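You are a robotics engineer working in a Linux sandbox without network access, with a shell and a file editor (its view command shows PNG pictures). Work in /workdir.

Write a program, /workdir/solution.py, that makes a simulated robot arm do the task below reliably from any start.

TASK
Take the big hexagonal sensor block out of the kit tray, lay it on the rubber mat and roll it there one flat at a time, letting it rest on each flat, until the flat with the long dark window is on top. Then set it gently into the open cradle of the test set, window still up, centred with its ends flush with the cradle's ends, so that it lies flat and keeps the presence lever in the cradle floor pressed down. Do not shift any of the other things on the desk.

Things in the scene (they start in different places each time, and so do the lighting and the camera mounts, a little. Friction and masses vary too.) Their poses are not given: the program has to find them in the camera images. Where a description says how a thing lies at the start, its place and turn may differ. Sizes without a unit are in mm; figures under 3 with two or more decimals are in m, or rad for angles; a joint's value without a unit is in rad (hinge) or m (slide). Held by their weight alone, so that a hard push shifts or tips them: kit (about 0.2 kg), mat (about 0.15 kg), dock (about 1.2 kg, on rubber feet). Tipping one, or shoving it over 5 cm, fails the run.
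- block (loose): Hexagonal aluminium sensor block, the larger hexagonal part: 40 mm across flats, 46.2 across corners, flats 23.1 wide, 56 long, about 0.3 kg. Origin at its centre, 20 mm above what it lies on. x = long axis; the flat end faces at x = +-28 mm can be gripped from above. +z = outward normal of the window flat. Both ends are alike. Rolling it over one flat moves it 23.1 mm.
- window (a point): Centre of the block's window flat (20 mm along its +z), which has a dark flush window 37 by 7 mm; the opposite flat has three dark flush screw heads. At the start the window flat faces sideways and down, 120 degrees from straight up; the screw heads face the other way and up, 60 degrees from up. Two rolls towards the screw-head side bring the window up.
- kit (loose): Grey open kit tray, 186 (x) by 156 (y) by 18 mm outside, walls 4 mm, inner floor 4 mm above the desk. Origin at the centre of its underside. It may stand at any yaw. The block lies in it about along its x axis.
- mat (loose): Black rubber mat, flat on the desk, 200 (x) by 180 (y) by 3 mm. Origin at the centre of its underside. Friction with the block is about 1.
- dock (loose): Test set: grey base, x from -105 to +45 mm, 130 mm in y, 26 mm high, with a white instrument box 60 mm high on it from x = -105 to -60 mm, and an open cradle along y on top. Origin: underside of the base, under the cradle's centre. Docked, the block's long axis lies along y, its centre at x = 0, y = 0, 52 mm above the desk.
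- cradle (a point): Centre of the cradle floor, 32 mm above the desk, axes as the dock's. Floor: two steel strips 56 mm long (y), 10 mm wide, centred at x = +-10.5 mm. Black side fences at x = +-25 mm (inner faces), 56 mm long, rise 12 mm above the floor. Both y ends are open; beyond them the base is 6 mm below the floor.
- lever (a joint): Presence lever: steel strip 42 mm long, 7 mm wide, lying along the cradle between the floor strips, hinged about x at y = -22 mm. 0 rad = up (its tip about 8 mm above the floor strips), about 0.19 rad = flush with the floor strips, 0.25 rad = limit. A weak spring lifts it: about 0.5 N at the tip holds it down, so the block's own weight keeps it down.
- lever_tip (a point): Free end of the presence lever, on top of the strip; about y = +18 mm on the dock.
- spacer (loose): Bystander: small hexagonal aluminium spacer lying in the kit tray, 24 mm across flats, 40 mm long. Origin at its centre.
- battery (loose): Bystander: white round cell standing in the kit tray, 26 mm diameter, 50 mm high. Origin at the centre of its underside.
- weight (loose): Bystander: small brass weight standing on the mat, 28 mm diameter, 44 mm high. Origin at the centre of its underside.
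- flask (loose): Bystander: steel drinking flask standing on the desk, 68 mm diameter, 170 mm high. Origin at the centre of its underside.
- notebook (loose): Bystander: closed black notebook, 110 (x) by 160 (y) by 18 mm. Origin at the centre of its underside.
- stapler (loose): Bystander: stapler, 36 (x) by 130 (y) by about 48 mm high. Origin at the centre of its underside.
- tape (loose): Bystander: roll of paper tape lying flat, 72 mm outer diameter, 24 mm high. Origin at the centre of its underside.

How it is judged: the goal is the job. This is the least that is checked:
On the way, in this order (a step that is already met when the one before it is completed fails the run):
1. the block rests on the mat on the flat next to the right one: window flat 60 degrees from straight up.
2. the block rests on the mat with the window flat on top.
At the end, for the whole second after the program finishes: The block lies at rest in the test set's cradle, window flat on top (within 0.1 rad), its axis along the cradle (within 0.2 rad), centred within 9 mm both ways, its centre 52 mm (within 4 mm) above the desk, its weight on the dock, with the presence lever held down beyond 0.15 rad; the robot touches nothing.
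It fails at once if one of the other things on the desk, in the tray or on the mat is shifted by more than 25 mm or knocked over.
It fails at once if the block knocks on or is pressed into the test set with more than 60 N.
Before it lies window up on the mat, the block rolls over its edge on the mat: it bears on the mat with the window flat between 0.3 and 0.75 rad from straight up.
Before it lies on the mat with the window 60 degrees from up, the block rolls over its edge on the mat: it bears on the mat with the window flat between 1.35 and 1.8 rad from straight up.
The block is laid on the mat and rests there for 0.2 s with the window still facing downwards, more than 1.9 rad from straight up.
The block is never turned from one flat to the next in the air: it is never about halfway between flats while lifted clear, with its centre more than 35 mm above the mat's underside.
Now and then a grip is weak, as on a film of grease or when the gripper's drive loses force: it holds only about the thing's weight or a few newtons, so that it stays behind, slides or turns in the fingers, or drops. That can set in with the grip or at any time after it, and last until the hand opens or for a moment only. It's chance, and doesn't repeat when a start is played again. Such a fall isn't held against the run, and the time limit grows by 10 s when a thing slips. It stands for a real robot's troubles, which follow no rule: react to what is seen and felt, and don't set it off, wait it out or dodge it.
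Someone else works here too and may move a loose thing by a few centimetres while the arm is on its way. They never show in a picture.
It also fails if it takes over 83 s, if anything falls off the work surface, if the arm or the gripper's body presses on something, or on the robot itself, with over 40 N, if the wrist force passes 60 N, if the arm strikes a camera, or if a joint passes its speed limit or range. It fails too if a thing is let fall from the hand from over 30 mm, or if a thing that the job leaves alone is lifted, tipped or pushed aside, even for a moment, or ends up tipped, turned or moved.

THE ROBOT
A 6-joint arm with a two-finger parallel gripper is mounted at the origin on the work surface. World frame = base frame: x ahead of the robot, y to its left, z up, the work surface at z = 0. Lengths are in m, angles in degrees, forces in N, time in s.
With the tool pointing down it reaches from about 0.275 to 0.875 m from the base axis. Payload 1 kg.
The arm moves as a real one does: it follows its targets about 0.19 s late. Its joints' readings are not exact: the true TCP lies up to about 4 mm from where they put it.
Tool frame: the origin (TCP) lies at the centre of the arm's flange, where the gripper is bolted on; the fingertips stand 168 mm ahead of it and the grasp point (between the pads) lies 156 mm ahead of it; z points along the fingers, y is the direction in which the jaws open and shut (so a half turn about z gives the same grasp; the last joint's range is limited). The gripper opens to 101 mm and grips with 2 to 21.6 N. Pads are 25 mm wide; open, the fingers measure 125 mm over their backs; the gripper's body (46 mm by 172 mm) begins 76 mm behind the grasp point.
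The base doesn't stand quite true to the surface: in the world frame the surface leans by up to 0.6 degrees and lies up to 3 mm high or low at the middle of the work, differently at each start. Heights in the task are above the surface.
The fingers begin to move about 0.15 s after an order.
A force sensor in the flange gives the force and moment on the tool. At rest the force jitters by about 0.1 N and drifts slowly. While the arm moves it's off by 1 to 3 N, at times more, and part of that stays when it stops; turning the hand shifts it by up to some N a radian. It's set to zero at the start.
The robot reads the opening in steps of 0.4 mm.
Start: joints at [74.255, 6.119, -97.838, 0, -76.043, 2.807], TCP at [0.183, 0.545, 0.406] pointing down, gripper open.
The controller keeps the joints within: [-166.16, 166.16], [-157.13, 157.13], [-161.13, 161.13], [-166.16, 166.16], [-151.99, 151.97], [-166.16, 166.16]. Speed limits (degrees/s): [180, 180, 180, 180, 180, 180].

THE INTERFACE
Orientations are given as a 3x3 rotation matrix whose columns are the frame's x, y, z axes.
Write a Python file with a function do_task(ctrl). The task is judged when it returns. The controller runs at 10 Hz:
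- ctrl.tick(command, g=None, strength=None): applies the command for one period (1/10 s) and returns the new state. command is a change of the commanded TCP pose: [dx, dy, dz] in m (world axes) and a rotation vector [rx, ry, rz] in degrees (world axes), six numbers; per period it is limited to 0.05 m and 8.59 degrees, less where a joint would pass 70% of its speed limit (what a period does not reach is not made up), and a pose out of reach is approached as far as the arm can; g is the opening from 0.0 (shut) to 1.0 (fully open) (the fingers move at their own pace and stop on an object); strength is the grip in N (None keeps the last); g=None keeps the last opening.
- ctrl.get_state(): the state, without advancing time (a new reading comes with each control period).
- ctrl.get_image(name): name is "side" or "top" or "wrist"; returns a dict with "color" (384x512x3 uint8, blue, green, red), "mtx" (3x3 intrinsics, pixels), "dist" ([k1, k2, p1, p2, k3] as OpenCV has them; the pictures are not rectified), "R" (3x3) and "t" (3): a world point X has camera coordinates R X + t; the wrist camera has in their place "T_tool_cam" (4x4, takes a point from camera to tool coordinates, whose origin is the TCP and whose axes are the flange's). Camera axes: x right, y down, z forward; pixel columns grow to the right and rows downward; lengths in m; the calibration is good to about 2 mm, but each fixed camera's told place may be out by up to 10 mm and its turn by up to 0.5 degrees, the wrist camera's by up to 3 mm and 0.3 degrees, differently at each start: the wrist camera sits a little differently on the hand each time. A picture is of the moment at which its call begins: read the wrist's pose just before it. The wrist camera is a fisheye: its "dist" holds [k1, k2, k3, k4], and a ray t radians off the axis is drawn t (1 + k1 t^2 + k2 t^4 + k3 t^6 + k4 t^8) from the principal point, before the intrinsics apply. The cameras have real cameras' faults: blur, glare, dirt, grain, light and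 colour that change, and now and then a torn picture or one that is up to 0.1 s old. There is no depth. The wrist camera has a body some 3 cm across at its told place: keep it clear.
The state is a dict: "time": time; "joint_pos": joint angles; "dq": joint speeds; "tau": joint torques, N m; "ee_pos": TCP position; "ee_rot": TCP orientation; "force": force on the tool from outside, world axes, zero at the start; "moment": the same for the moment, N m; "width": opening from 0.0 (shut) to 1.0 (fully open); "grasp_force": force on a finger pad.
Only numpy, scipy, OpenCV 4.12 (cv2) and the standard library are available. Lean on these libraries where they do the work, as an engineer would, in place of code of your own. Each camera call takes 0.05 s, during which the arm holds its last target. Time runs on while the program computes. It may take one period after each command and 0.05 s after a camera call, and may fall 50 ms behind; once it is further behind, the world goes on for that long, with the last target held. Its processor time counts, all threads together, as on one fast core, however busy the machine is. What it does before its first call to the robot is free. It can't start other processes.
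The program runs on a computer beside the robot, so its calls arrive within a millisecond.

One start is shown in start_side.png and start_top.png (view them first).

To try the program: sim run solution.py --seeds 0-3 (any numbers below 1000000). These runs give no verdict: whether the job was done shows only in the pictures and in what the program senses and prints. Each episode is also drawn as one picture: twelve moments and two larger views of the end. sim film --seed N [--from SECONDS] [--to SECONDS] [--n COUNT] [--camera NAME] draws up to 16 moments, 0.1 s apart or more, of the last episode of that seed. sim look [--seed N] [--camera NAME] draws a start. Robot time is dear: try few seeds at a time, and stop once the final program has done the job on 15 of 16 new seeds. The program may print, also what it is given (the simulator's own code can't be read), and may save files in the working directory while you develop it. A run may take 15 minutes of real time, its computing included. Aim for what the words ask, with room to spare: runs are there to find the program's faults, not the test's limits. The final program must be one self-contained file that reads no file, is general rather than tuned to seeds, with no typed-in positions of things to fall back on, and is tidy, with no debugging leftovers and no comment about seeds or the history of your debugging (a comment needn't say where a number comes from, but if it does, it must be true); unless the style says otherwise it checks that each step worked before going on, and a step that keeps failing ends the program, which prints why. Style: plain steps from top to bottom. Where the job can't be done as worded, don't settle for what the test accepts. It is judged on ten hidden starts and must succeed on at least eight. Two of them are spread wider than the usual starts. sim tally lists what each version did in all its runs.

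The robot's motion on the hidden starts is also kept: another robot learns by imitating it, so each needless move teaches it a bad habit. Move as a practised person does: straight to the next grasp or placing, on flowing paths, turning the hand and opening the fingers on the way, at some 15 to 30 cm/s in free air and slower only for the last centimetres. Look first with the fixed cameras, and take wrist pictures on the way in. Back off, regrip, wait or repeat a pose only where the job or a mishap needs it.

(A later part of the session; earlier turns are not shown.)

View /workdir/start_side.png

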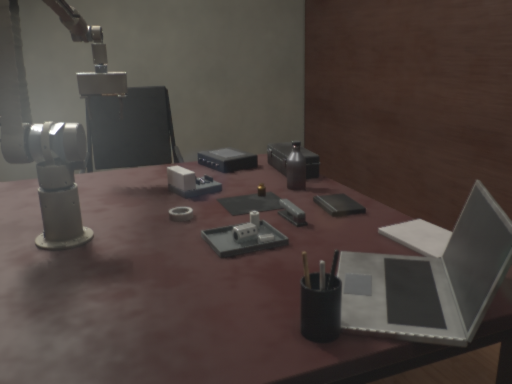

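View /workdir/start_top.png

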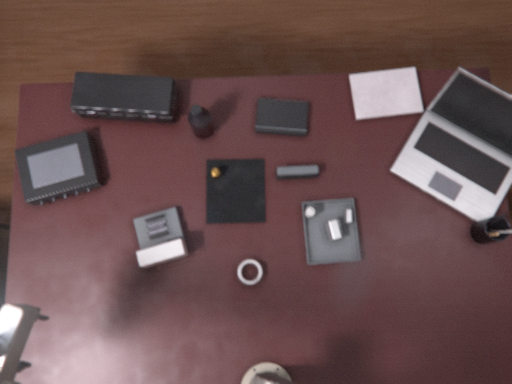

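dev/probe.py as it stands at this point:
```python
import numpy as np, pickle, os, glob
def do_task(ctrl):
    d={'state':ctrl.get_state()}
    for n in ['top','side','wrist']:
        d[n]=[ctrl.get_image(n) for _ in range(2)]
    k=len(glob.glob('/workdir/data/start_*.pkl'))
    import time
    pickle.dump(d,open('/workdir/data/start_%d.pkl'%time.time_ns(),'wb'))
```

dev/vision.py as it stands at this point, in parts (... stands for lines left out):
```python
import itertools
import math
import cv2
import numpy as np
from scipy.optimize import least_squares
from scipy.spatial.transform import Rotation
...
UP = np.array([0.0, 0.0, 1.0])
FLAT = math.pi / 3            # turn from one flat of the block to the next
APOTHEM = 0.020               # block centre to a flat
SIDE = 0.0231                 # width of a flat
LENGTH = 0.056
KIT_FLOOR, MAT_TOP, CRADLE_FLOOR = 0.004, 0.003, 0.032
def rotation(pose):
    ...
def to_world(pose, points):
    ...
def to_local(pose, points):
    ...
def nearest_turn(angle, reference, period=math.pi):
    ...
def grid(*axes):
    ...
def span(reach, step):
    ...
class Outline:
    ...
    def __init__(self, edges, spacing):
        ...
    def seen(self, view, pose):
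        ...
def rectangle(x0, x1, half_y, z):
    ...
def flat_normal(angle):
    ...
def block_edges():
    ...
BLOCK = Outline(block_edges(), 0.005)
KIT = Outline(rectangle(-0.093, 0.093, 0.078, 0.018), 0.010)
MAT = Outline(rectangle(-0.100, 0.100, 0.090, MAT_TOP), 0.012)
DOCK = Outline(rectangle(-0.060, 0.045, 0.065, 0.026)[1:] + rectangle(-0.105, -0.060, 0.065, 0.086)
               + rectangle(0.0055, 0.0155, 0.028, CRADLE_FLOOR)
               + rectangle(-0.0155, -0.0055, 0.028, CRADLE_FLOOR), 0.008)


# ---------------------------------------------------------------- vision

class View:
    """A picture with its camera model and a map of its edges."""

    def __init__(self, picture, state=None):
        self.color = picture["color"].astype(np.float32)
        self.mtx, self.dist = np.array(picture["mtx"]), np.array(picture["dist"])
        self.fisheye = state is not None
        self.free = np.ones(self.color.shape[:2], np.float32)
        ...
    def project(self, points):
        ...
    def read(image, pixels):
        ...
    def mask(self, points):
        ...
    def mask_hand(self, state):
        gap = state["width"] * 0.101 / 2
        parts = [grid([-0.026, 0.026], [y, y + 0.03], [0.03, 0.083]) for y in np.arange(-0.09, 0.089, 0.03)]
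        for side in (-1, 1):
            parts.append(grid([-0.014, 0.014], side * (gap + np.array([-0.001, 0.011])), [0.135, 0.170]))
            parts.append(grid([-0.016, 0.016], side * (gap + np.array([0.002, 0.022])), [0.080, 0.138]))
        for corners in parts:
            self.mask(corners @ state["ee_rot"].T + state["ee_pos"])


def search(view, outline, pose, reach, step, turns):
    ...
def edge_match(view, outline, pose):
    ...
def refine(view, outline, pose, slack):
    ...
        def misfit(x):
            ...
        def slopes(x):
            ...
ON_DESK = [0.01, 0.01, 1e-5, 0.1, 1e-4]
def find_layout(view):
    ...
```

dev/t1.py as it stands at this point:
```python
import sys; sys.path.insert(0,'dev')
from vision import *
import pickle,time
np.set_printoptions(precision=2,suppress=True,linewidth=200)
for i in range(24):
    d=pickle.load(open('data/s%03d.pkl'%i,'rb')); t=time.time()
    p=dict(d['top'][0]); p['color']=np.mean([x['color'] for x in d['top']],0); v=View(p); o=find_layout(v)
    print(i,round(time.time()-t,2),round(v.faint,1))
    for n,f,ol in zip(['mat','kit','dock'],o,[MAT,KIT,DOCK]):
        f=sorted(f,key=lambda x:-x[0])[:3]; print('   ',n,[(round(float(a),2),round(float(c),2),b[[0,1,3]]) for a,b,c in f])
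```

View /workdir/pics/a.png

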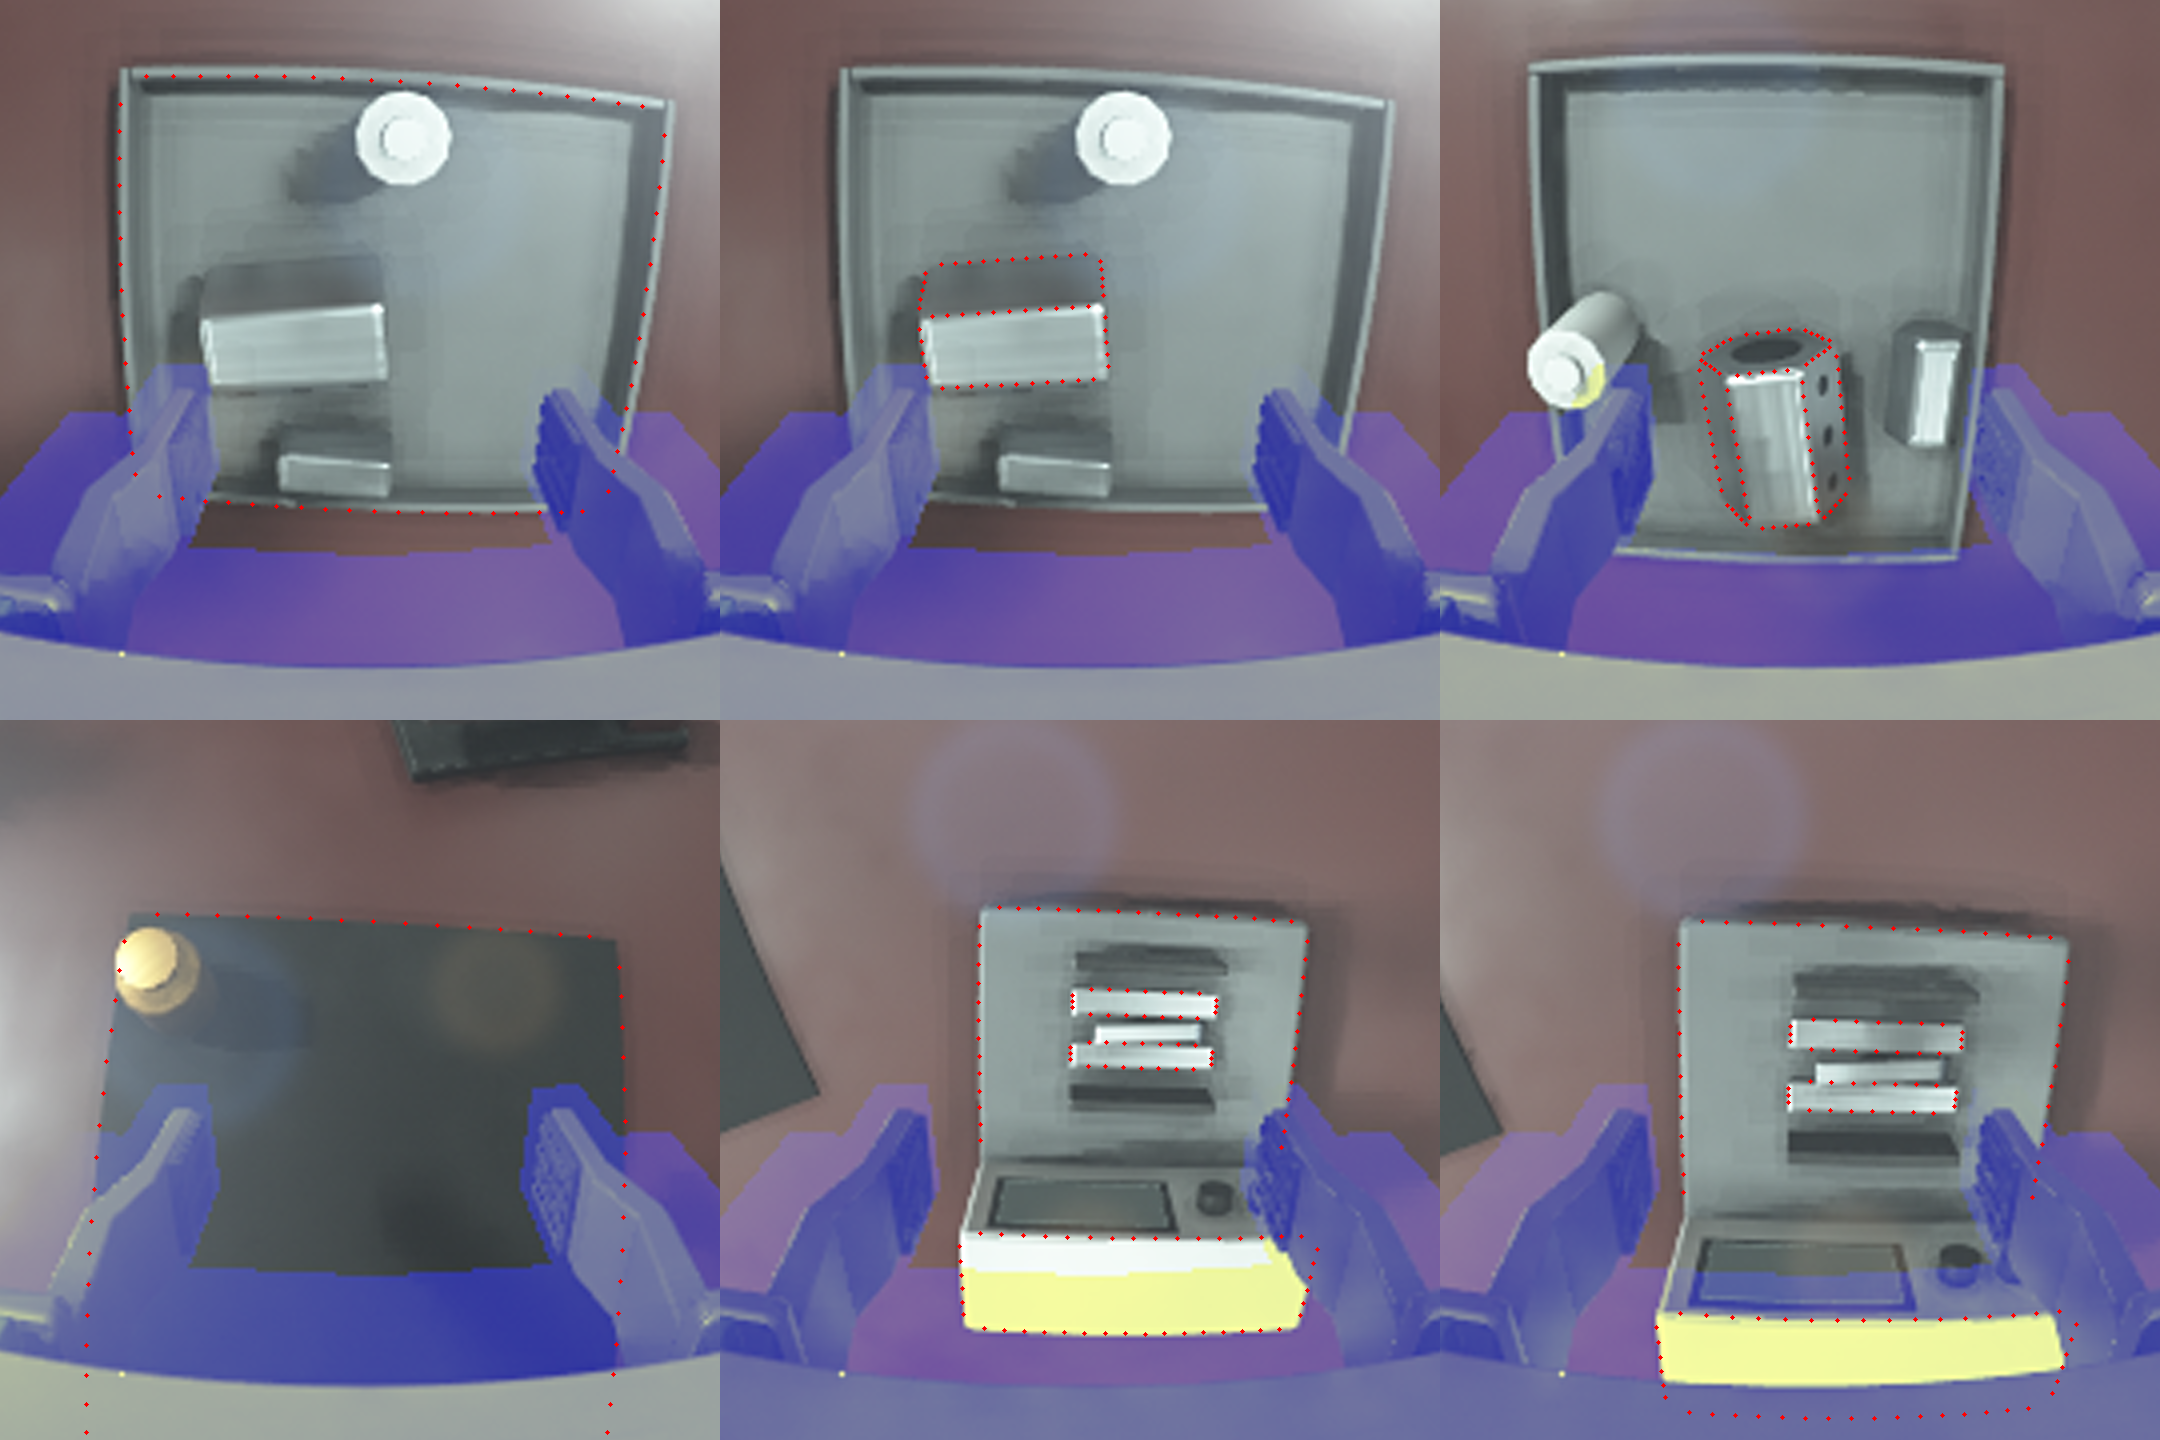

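```bash
cd /workdir; cat > dev/probe.py <<'E'
import pickle,time
def do_task(ctrl):
    d={'state':ctrl.get_state()}
    for n,k in [('top',3),('side',2)]:
        d[n]=[ctrl.get_image(n) for _ in range(k)]
    pickle.dump(d,open('/workdir/data/start_%d.pkl'%time.time_ns(),'wb'))
E
sim run dev/probe.py --seeds 24-59 | grep -c ran; i=24; for f in data/start_*.pkl; do mv $f data/s$(printf %03d $i).pkl; i=$((i+1)); done
python3 - <<'E'
s=open('dev/vision.py').read()
s=s[:s.index('ON_DESK =')]
s=s.replace("grid([-0.026, 0.026], [y, y + 0.03], [0.03, 0.083])","grid([-0.024, 0.024], [y, y + 0.03], [0.03, 0.072])")
s=s.replace("grid([-0.014, 0.014], side * (gap + np.array([-0.001, 0.011])), [0.135, 0.170])","grid([-0.012, 0.012], side * (gap + np.array([0.001, 0.010])), [0.135, 0.167])")
s=s.replace("grid([-0.016, 0.016], side * (gap + np.array([0.002, 0.022])), [0.080, 0.138])","grid([-0.013, 0.013], side * (gap + np.array([0.004, 0.024])), [0.070, 0.135])")
s+='''
def desk_grid(cell, height):
    return grid(np.arange(0.10, 1.08, cell), np.arange(-0.8, 0.8, cell), [height])[:, :, 0]


def plan_cues(view, plane):
    """Two maps over a level grid: how unlike the red desk each place is, and its brightness."""
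    plan = view.read(cv2.GaussianBlur(view.color, (0, 0), 1.2), view.project(plane))
    grey = plan.mean(2)
    red = (plan[..., 2] - plan[..., 1]) / (grey + 40)
    desk = cv2.blur(cv2.morphologyEx(cv2.blur(red, (3, 3)), cv2.MORPH_CLOSE, np.ones((41, 41))), (11, 11))
    return cv2.merge([np.clip(1 - red / np.maximum(desk, 0.04), 0, 1), np.log(grey + 40)])


def find_layout(top):
    """Poses of the mat, the kit tray and the test set in the top picture."""
    plane = desk_grid(CELL, 0.015)
    cues = plan_cues(top, plane)
    radius = np.hypot(plane[..., 0], plane[..., 1])
    patch = grid(span(0.14, CELL), span(0.14, CELL), [0.0])[:, :, 0]
    yaws = np.radians(np.arange(0, 180, 10))
    options = []
    for outline, size, origin, quarter_turns in ((MAT, (0.200, 0.180), 0, 2), (KIT, (0.188, 0.158), 0, 2),
                                                 (DOCK, (0.155, 0.138), 0.033, 4)):
        # Patches of about the right size stand out from the desk; their edges then tell them apart.
        scores = []
        for yaw in yaws:
            depth = (np.array(size) / 2 - np.abs(to_local(np.array([0, 0, 0, yaw, 0]), patch)[..., :2])).min(2)
            inner, outer = (depth > 0) * (1 + 3.0 * (depth < 0.012)), (depth <= 0) & (depth > -0.012)
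            contrast = cv2.filter2D(cues, -1, inner / inner.sum() - outer / outer.sum())
            scores.append(contrast[..., 0] + 0.3 * np.abs(contrast[..., 1]))
        best_yaw, score = yaws[np.argmax(scores, 0)], np.max(scores, 0) * (radius > 0.25) * (radius < 0.85)
        found = []
        for _ in range(5):
            at = np.unravel_index(score.argmax(), score.shape)
            for yaw in best_yaw[at] + np.arange(quarter_turns) * math.pi / 2:
                pose = np.array([*plane[at][:2], 0, yaw, 0])
                pose[:3] = to_world(pose, [origin, 0, 0])
                pose = search(top, outline, pose, 0.012, 0.004, span(0.12, 0.06))
                found.append((edge_match(top, outline, pose) + 0.5 * score[at], pose))
            score[np.linalg.norm(plane - plane[at], axis=2) < 0.1] = 0
        options.append(sorted(found, key=lambda option: -option[0])[:6])
    apart = [choice for choice in itertools.product(*options)
             if all(math.dist(a[1][:2], b[1][:2]) > 0.12 for a, b in itertools.combinations(choice, 2))]
    return [pose for _, pose in max(apart, key=lambda choice: sum(score for score, _ in choice))]


def find_weight(view, mat):
    """The brass weight is the yellowest thing on the mat."""
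    plane = to_world(mat, grid(span(0.1, 0.004), span(0.09, 0.004), [0.035])[:, :, 0])
    blue, green, red = cv2.split(view.read(view.smooth, view.project(plane)))
    yellow = cv2.GaussianBlur(np.minimum(green, red) - blue, (0, 0), 2)
    return plane[np.unravel_index(yellow.argmax(), yellow.shape)][:2]


def find_flask(top, side):
    """The flask is a small round patch from above that has a bottle's outline from the side."""
    plane = desk_grid(CELL, 0.11)
    radius = np.linalg.norm(grid(span(0.066, CELL), span(0.066, CELL)), axis=2)
    inner, outer = radius < 0.028, (radius > 0.045) & (radius < 0.066)
    score = cv2.filter2D(plan_cues(top, plane)[..., 0], -1, inner / inner.sum() - outer / outer.sum())
    peaks = np.argwhere(score == cv2.dilate(score, np.ones((5, 5))))
    found = []
    for i, j in sorted(peaks, key=lambda at: -score[tuple(at)])[:20]:
        x, y = plane[i, j, :2]
        pose = np.array([x, y, 0, math.atan2(side.eye[1] - y, side.eye[0] - x), 0])
        found.append((score[i, j] + 1.5 * edge_match(side, FLASK, search(side, FLASK, pose, 0.028, 0.004, [0])), x, y))
    found.sort()
    return np.array(found[-1][1:]), found[-1][0], found[-2][0]
'''
s=s.replace("\n\n\n# ---------------------------------------------------------------- vision",'''
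FLASK_PROFILE = [(0.034, 0.010), (0.034, 0.108), (0.015, 0.143), (0.016, 0.170), (0.0, 0.170)]
FLASK = Outline([((0, side * r0, z0), (0, side * r1, z1), (1, 0, 0), (1, 0, 0)) for side in (-1, 1)
                 for (r0, z0), (r1, z1) in itertools.pairwise(FLASK_PROFILE)], 0.008)
CELL = 0.006


# ---------------------------------------------------------------- vision''')
open('dev/vision.py','w').write(s)
E
cat > dev/t1.py <<'E'
import sys; sys.path.insert(0,'dev')
from vision import *
import pickle,time
np.set_printoptions(precision=2,suppress=True,linewidth=200)
out=[]
for i in range(60):
    d=pickle.load(open('data/s%03d.pkl'%i,'rb')); t=time.time()
    v,sd=[View(dict(d[n][0],color=np.median([x['color'] for x in d[n]],0))) for n in('top','side')]
    mat,kit,dock=find_layout(v); w=find_weight(v,mat); f=find_flask(v,sd)
    b=search(v,BLOCK,kit+[0,0,.024,math.pi/2,0],.048,.003,span(.6,.1))
    print(i,round(time.time()-t,2),np.array([edge_match(v,o,p) for o,p in[(MAT,mat),(KIT,kit),(DOCK,dock),(BLOCK,b)]]),f[0],np.array(f[1:]),to_local(kit,b[:3])[:2]*1000,round(b[3]-kit[3]-1.57,2),'w',to_local(mat,[*w,0])[:2]*1000)
    c=cv2.resize(v.color.astype(np.uint8),None,fx=1.2,fy=1.2)
    for o,p,col in[(MAT,mat,(255,0,0)),(KIT,kit,(0,255,0)),(DOCK,dock,(0,255,255))]:
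        for u in v.project(to_world(p,o.seen(v,p)[0])): cv2.circle(c,tuple((u*1.2).round().astype(int)),0,col,-1)
    cv2.line(c,*[tuple((u*1.2).round().astype(int)) for u in v.project(to_world(b,[[0,-.028,.02],[0,.028,.02]]))],(0,0,255),2)
    for p in([*w,.04],[*f[0],.11]): cv2.circle(c,tuple((v.project(p)*1.2).round().astype(int)),8,(255,255,0),1)
    out.append(c[80:360,110:530])
for k in range(2): cv2.imwrite('pics/%s.png'%'ab'[k],np.vstack([np.hstack(out[j:j+5]) for j in range(30*k,30*k+30,5)]))
E
python3 dev/t1.py
```

View /workdir/pics/a.png

View /workdir/pics/b.png

```text
36
0 0.5 [0.93 0.85 0.79 0.63] [0.68 0.33] [1.5  1.05] [ 7.89 -3.12] -0.4 w [-36. -68.]
1 0.49 [0.84 0.85 0.86 0.59] [0.88 0.11] [1.78 0.93] [11.8  -3.71] -0.6 w [-20.  76.]
2 0.49 [0.8  0.76 0.78 0.55] [0.72 0.15] [1.64 1.08] [-24.15  -8.05] 0.1 w [68. 72.]
3 0.49 [0.95 0.78 0.84 0.51] [0.76 0.17] [1.25 1.01] [-2.55 12.47] 0.6 w [-4. 64.]
4 0.49 [0.94 0.77 0.89 0.57] [0.81 0.17] [1.09 0.86] [1.9  9.29] -0.1 w [12. 68.]
5 0.47 [0.95 0.91 0.84 0.61] [0.77 0.19] [1.55 0.88] [-25.57  -1.79] -0.2 w [60. 60.]
6 0.48 [0.77 0.84 0.79 0.28] [0.77 0.15] [1.36 0.9 ] [ 16.21 -46.07] -0.1 w [ -4. -56.]
7 0.48 [0.92 0.84 0.8  0.54] [0.38 0.29] [0.94 0.76] [-5.6  3.7] -0.3 w [ -4. -68.]
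8 0.49 [0.74 0.77 0.49 0.31] [0.78 0.19] [1.38 0.83] [ 7.08 44.84] -0.3 w [-64. -68.]
9 0.47 [0.92 0.84 0.81 0.65] [0.74 0.17] [1.5  1.05] [23.55  5.52] 0.1 w [ 52. -64.]
10 0.47 [0.87 0.76 0.67 0.44] [0.74 0.16] [1.7  1.02] [ 3.32 -2.64] -0.1 w [ 48. -60.]
11 0.48 [0.94 0.84 0.91 0.57] [0.89 0.15] [1.66 1.24] [-12.26   1.61] 0.3 w [-28.  64.]
12 0.47 [0.9  0.84 0.86 0.39] [0.72 0.26] [1.69 1.29] [-26.78 -55.75] -0.1 w [-68. -64.]
13 0.49 [0.68 0.7  0.86 0.54] [0.71 0.28] [1.42 0.78] [-25.2  -4.7] -0.1 w [-80. -56.]
14 0.48 [0.87 0.77 0.76 0.59] [0.75 0.16] [1.46 0.94] [-4.59 12.61] 0.1 w [48. 60.]
15 0.48 [0.89 0.84 0.78 0.55] [0.71 0.22] [1.46 0.79] [-16.24  -8.31] 0.3 w [-72.  64.]
16 0.49 [0.85 0.76 0.77 0.51] [0.74 0.23] [1.39 0.92] [-7.82 -7.47] 0.1 w [ 68. -60.]
17 0.48 [0.93 0.86 0.79 0.67] [0.79 0.2 ] [0.93 0.8 ] [-15.58 -51.36] -0.1 w [-48. -64.]
18 0.48 [0.95 0.94 0.63 0.58] [0.68 0.26] [1.43 0.93] [-5.14 -4.31] 0.2 w [-60.  64.]
19 0.48 [0.9  0.8  0.73 0.58] [0.77 0.12] [1.67 1.11] [8.75 2.09] 0.2 w [-16. -68.]
20 0.48 [0.89 0.8  0.8  0.46] [0.8  0.18] [1.41 0.79] [ -2.58 -51.2 ] -0.3 w [ 4. 60.]
21 0.5 [0.91 0.8  0.79 0.53] [ 0.8 -0.8] [0.99 0.87] [10.66  1.83] 0.1 w [ 0. 72.]
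22 0.48 [0.86 0.75 0.84 0.57] [0.41 0.31] [0.78 0.74] [1.56 3.95] 0.0 w [-8. 76.]
23 0.51 [0.9  0.77 0.81 0.44] [0.79 0.13] [1.36 0.7 ] [-2.41 -1.79] -0.1 w [ 36. -68.]
24 0.48 [0.86 0.85 0.83 0.56] [0.72 0.27] [1.79 0.78] [-8.63  2.57] 0.0 w [20. 56.]
25 0.5 [0.88 0.81 0.79 0.56] [0.71 0.2 ] [1.54 1.08] [-5.37  2.68] -0.3 w [ 56. -72.]
26 0.5 [0.94 0.89 0.84 0.36] [0.72 0.19] [1.72 0.9 ] [-35.29  44.26] 0.3 w [-56.  68.]
27 0.49 [0.83 0.73 0.79 0.65] [0.74 0.13] [1.52 0.96] [-27.52  11.93] 0.2 w [24. 64.]
28 0.48 [0.91 0.86 0.76 0.57] [0.73 0.11] [1.53 0.86] [-25.33   4.94] -0.6 w [-60.  72.]
29 0.49 [0.91 0.83 0.79 0.33] [ 0.49 -0.26] [1.02 0.81] [  9.39 -50.4 ] 0.4 w [76. 68.]
30 0.49 [0.9  0.79 0.85 0.28] [0.76 0.21] [1.26 0.93] [-29.65 -43.3 ] -0.4 w [ 72. -60.]
31 0.49 [0.85 0.79 0.71 0.54] [0.8  0.17] [1.43 0.87] [12.95  7.57] -0.3 w [-44.  64.]
32 0.48 [0.82 0.81 0.84 0.34] [0.87 0.2 ] [1.55 1.01] [ 27.21 -38.85] 0.0 w [72. 64.]
33 0.48 [0.94 0.88 0.84 0.43] [0.75 0.08] [1.3  0.82] [-38.94 -55.61] 0.1 w [-8. 56.]
34 0.48 [0.92 0.83 0.82 0.49] [0.72 0.2 ] [1.46 0.75] [17.1  -3.68] 0.6 w [36. 56.]
35 0.47 [0.89 0.86 0.77 0.48] [0.69 0.26] [1.49 0.86] [ 5.37 56.35] 0.0 w [-40.  72.]
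36 0.48 [0.92 0.85 0.79 0.45] [0.78 0.18] [1.3  1.03] [12.91 58.13] 0.2 w [ 84. -64.]
37 0.49 [0.94 0.83 0.88 0.54] [0.77 0.14] [1.49 0.75] [-8.25  8.71] -0.2 w [-32.  64.]
38 0.48 [0.9  0.83 0.81 0.49] [0.77 0.18] [1.76 1.03] [0. 0.] 0.1 w [16. 64.]
39 0.5 [0.77 0.7  0.82 0.53] [0.73 0.16] [1.79 0.87] [4.52 8.34] -0.6 w [-52. -68.]
40 0.49 [0.93 0.91 0.9  0.58] [0.77 0.17] [1.14 1.02] [  9.73 -13.9 ] -0.1 w [-12.  68.]
41 0.49 [0.88 0.78 0.87 0.65] [ 0.85 -0.6 ] [0.83 0.74] [-4.61  4.87] 0.3 w [ 20. -72.]
42 0.48 [0.9  0.8  0.8  0.32] [0.9  0.12] [1.27 0.79] [27.47 52.83] 0.0 w [-48.  60.]
43 0.49 [0.86 0.8  0.76 0.46] [0.74 0.13] [1.61 0.9 ] [-27.29  -4.52] 0.6 w [ 76. -60.]
44 0.49 [0.86 0.82 0.84 0.47] [0.8  0.19] [1.22 1.21] [-16.98   8.99] 0.6 w [-28.  80.]
45 0.5 [0.92 0.82 0.75 0.63] [0.75 0.19] [1.59 0.94] [1.56 6.52] 0.2 w [-12.  64.]
46 0.49 [0.89 0.91 0.88 0.52] [0.85 0.09] [1.82 0.75] [-12.36   0.55] -0.3 w [-8. 68.]
47 0.49 [0.86 0.81 0.86 0.47] [ 0.62 -0.01] [0.72 0.7 ] [ 0.12 -4.24] -0.2 w [76. 72.]
48 0.5 [0.9  0.85 0.82 0.46] [ 0.31 -0.4 ] [0.92 0.87] [ 3.67 -5.62] 0.4 w [36. 76.]
49 0.5 [0.91 0.89 0.78 0.35] [0.84 0.14] [1.56 0.83] [-64.4   21.47] -0.2 w [-20. -72.]
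50 0.5 [0.92 0.84 0.83 0.65] [0.73 0.21] [1.29 1.01] [12.86 -3.83] -0.4 w [ 40. -64.]
51 0.49 [0.93 0.85 0.79 0.56] [0.75 0.19] [1.41 1.05] [-23.38  -1.48] 0.3 w [ 24. -60.]
52 0.5 [0.9  0.9  0.84 0.56] [0.72 0.21] [1.34 0.84] [-15.38 -50.09] -0.1 w [ 48. -68.]
53 0.49 [0.89 0.82 0.8  0.53] [0.8  0.16] [1.7  0.82] [23.84 -4.09] 0.2 w [48. 64.]
54 0.5 [0.96 0.91 0.71 0.49] [0.77 0.21] [1.28 0.93] [-5.81 -3.35] -0.1 w [44. 64.]
55 0.48 [0.93 0.84 0.78 0.63] [0.75 0.16] [1.44 0.79] [ 6.71 11.62] 0.0 w [ -8. -68.]
56 0.49 [0.94 0.88 0.62 0.28] [0.8  0.17] [1.65 1.03] [46.94 23.27] 0.0 w [28. 72.]
57 0.48 [0.94 0.85 0.78 0.63] [0.81 0.18] [1.72 0.9 ] [ 2.3  -1.93] -0.3 w [-52. -60.]
58 0.5 [0.94 0.87 0.81 0.63] [0.79 0.12] [1.36 0.94] [4.13 4.36] 0.2 w [52. 56.]
59 0.51 [0.87 0.82 0.88 0.44] [ 0.69 -0.25] [0.96 0.88] [ 14.76 -10.73] 0.6 w [-36. -64.]
```

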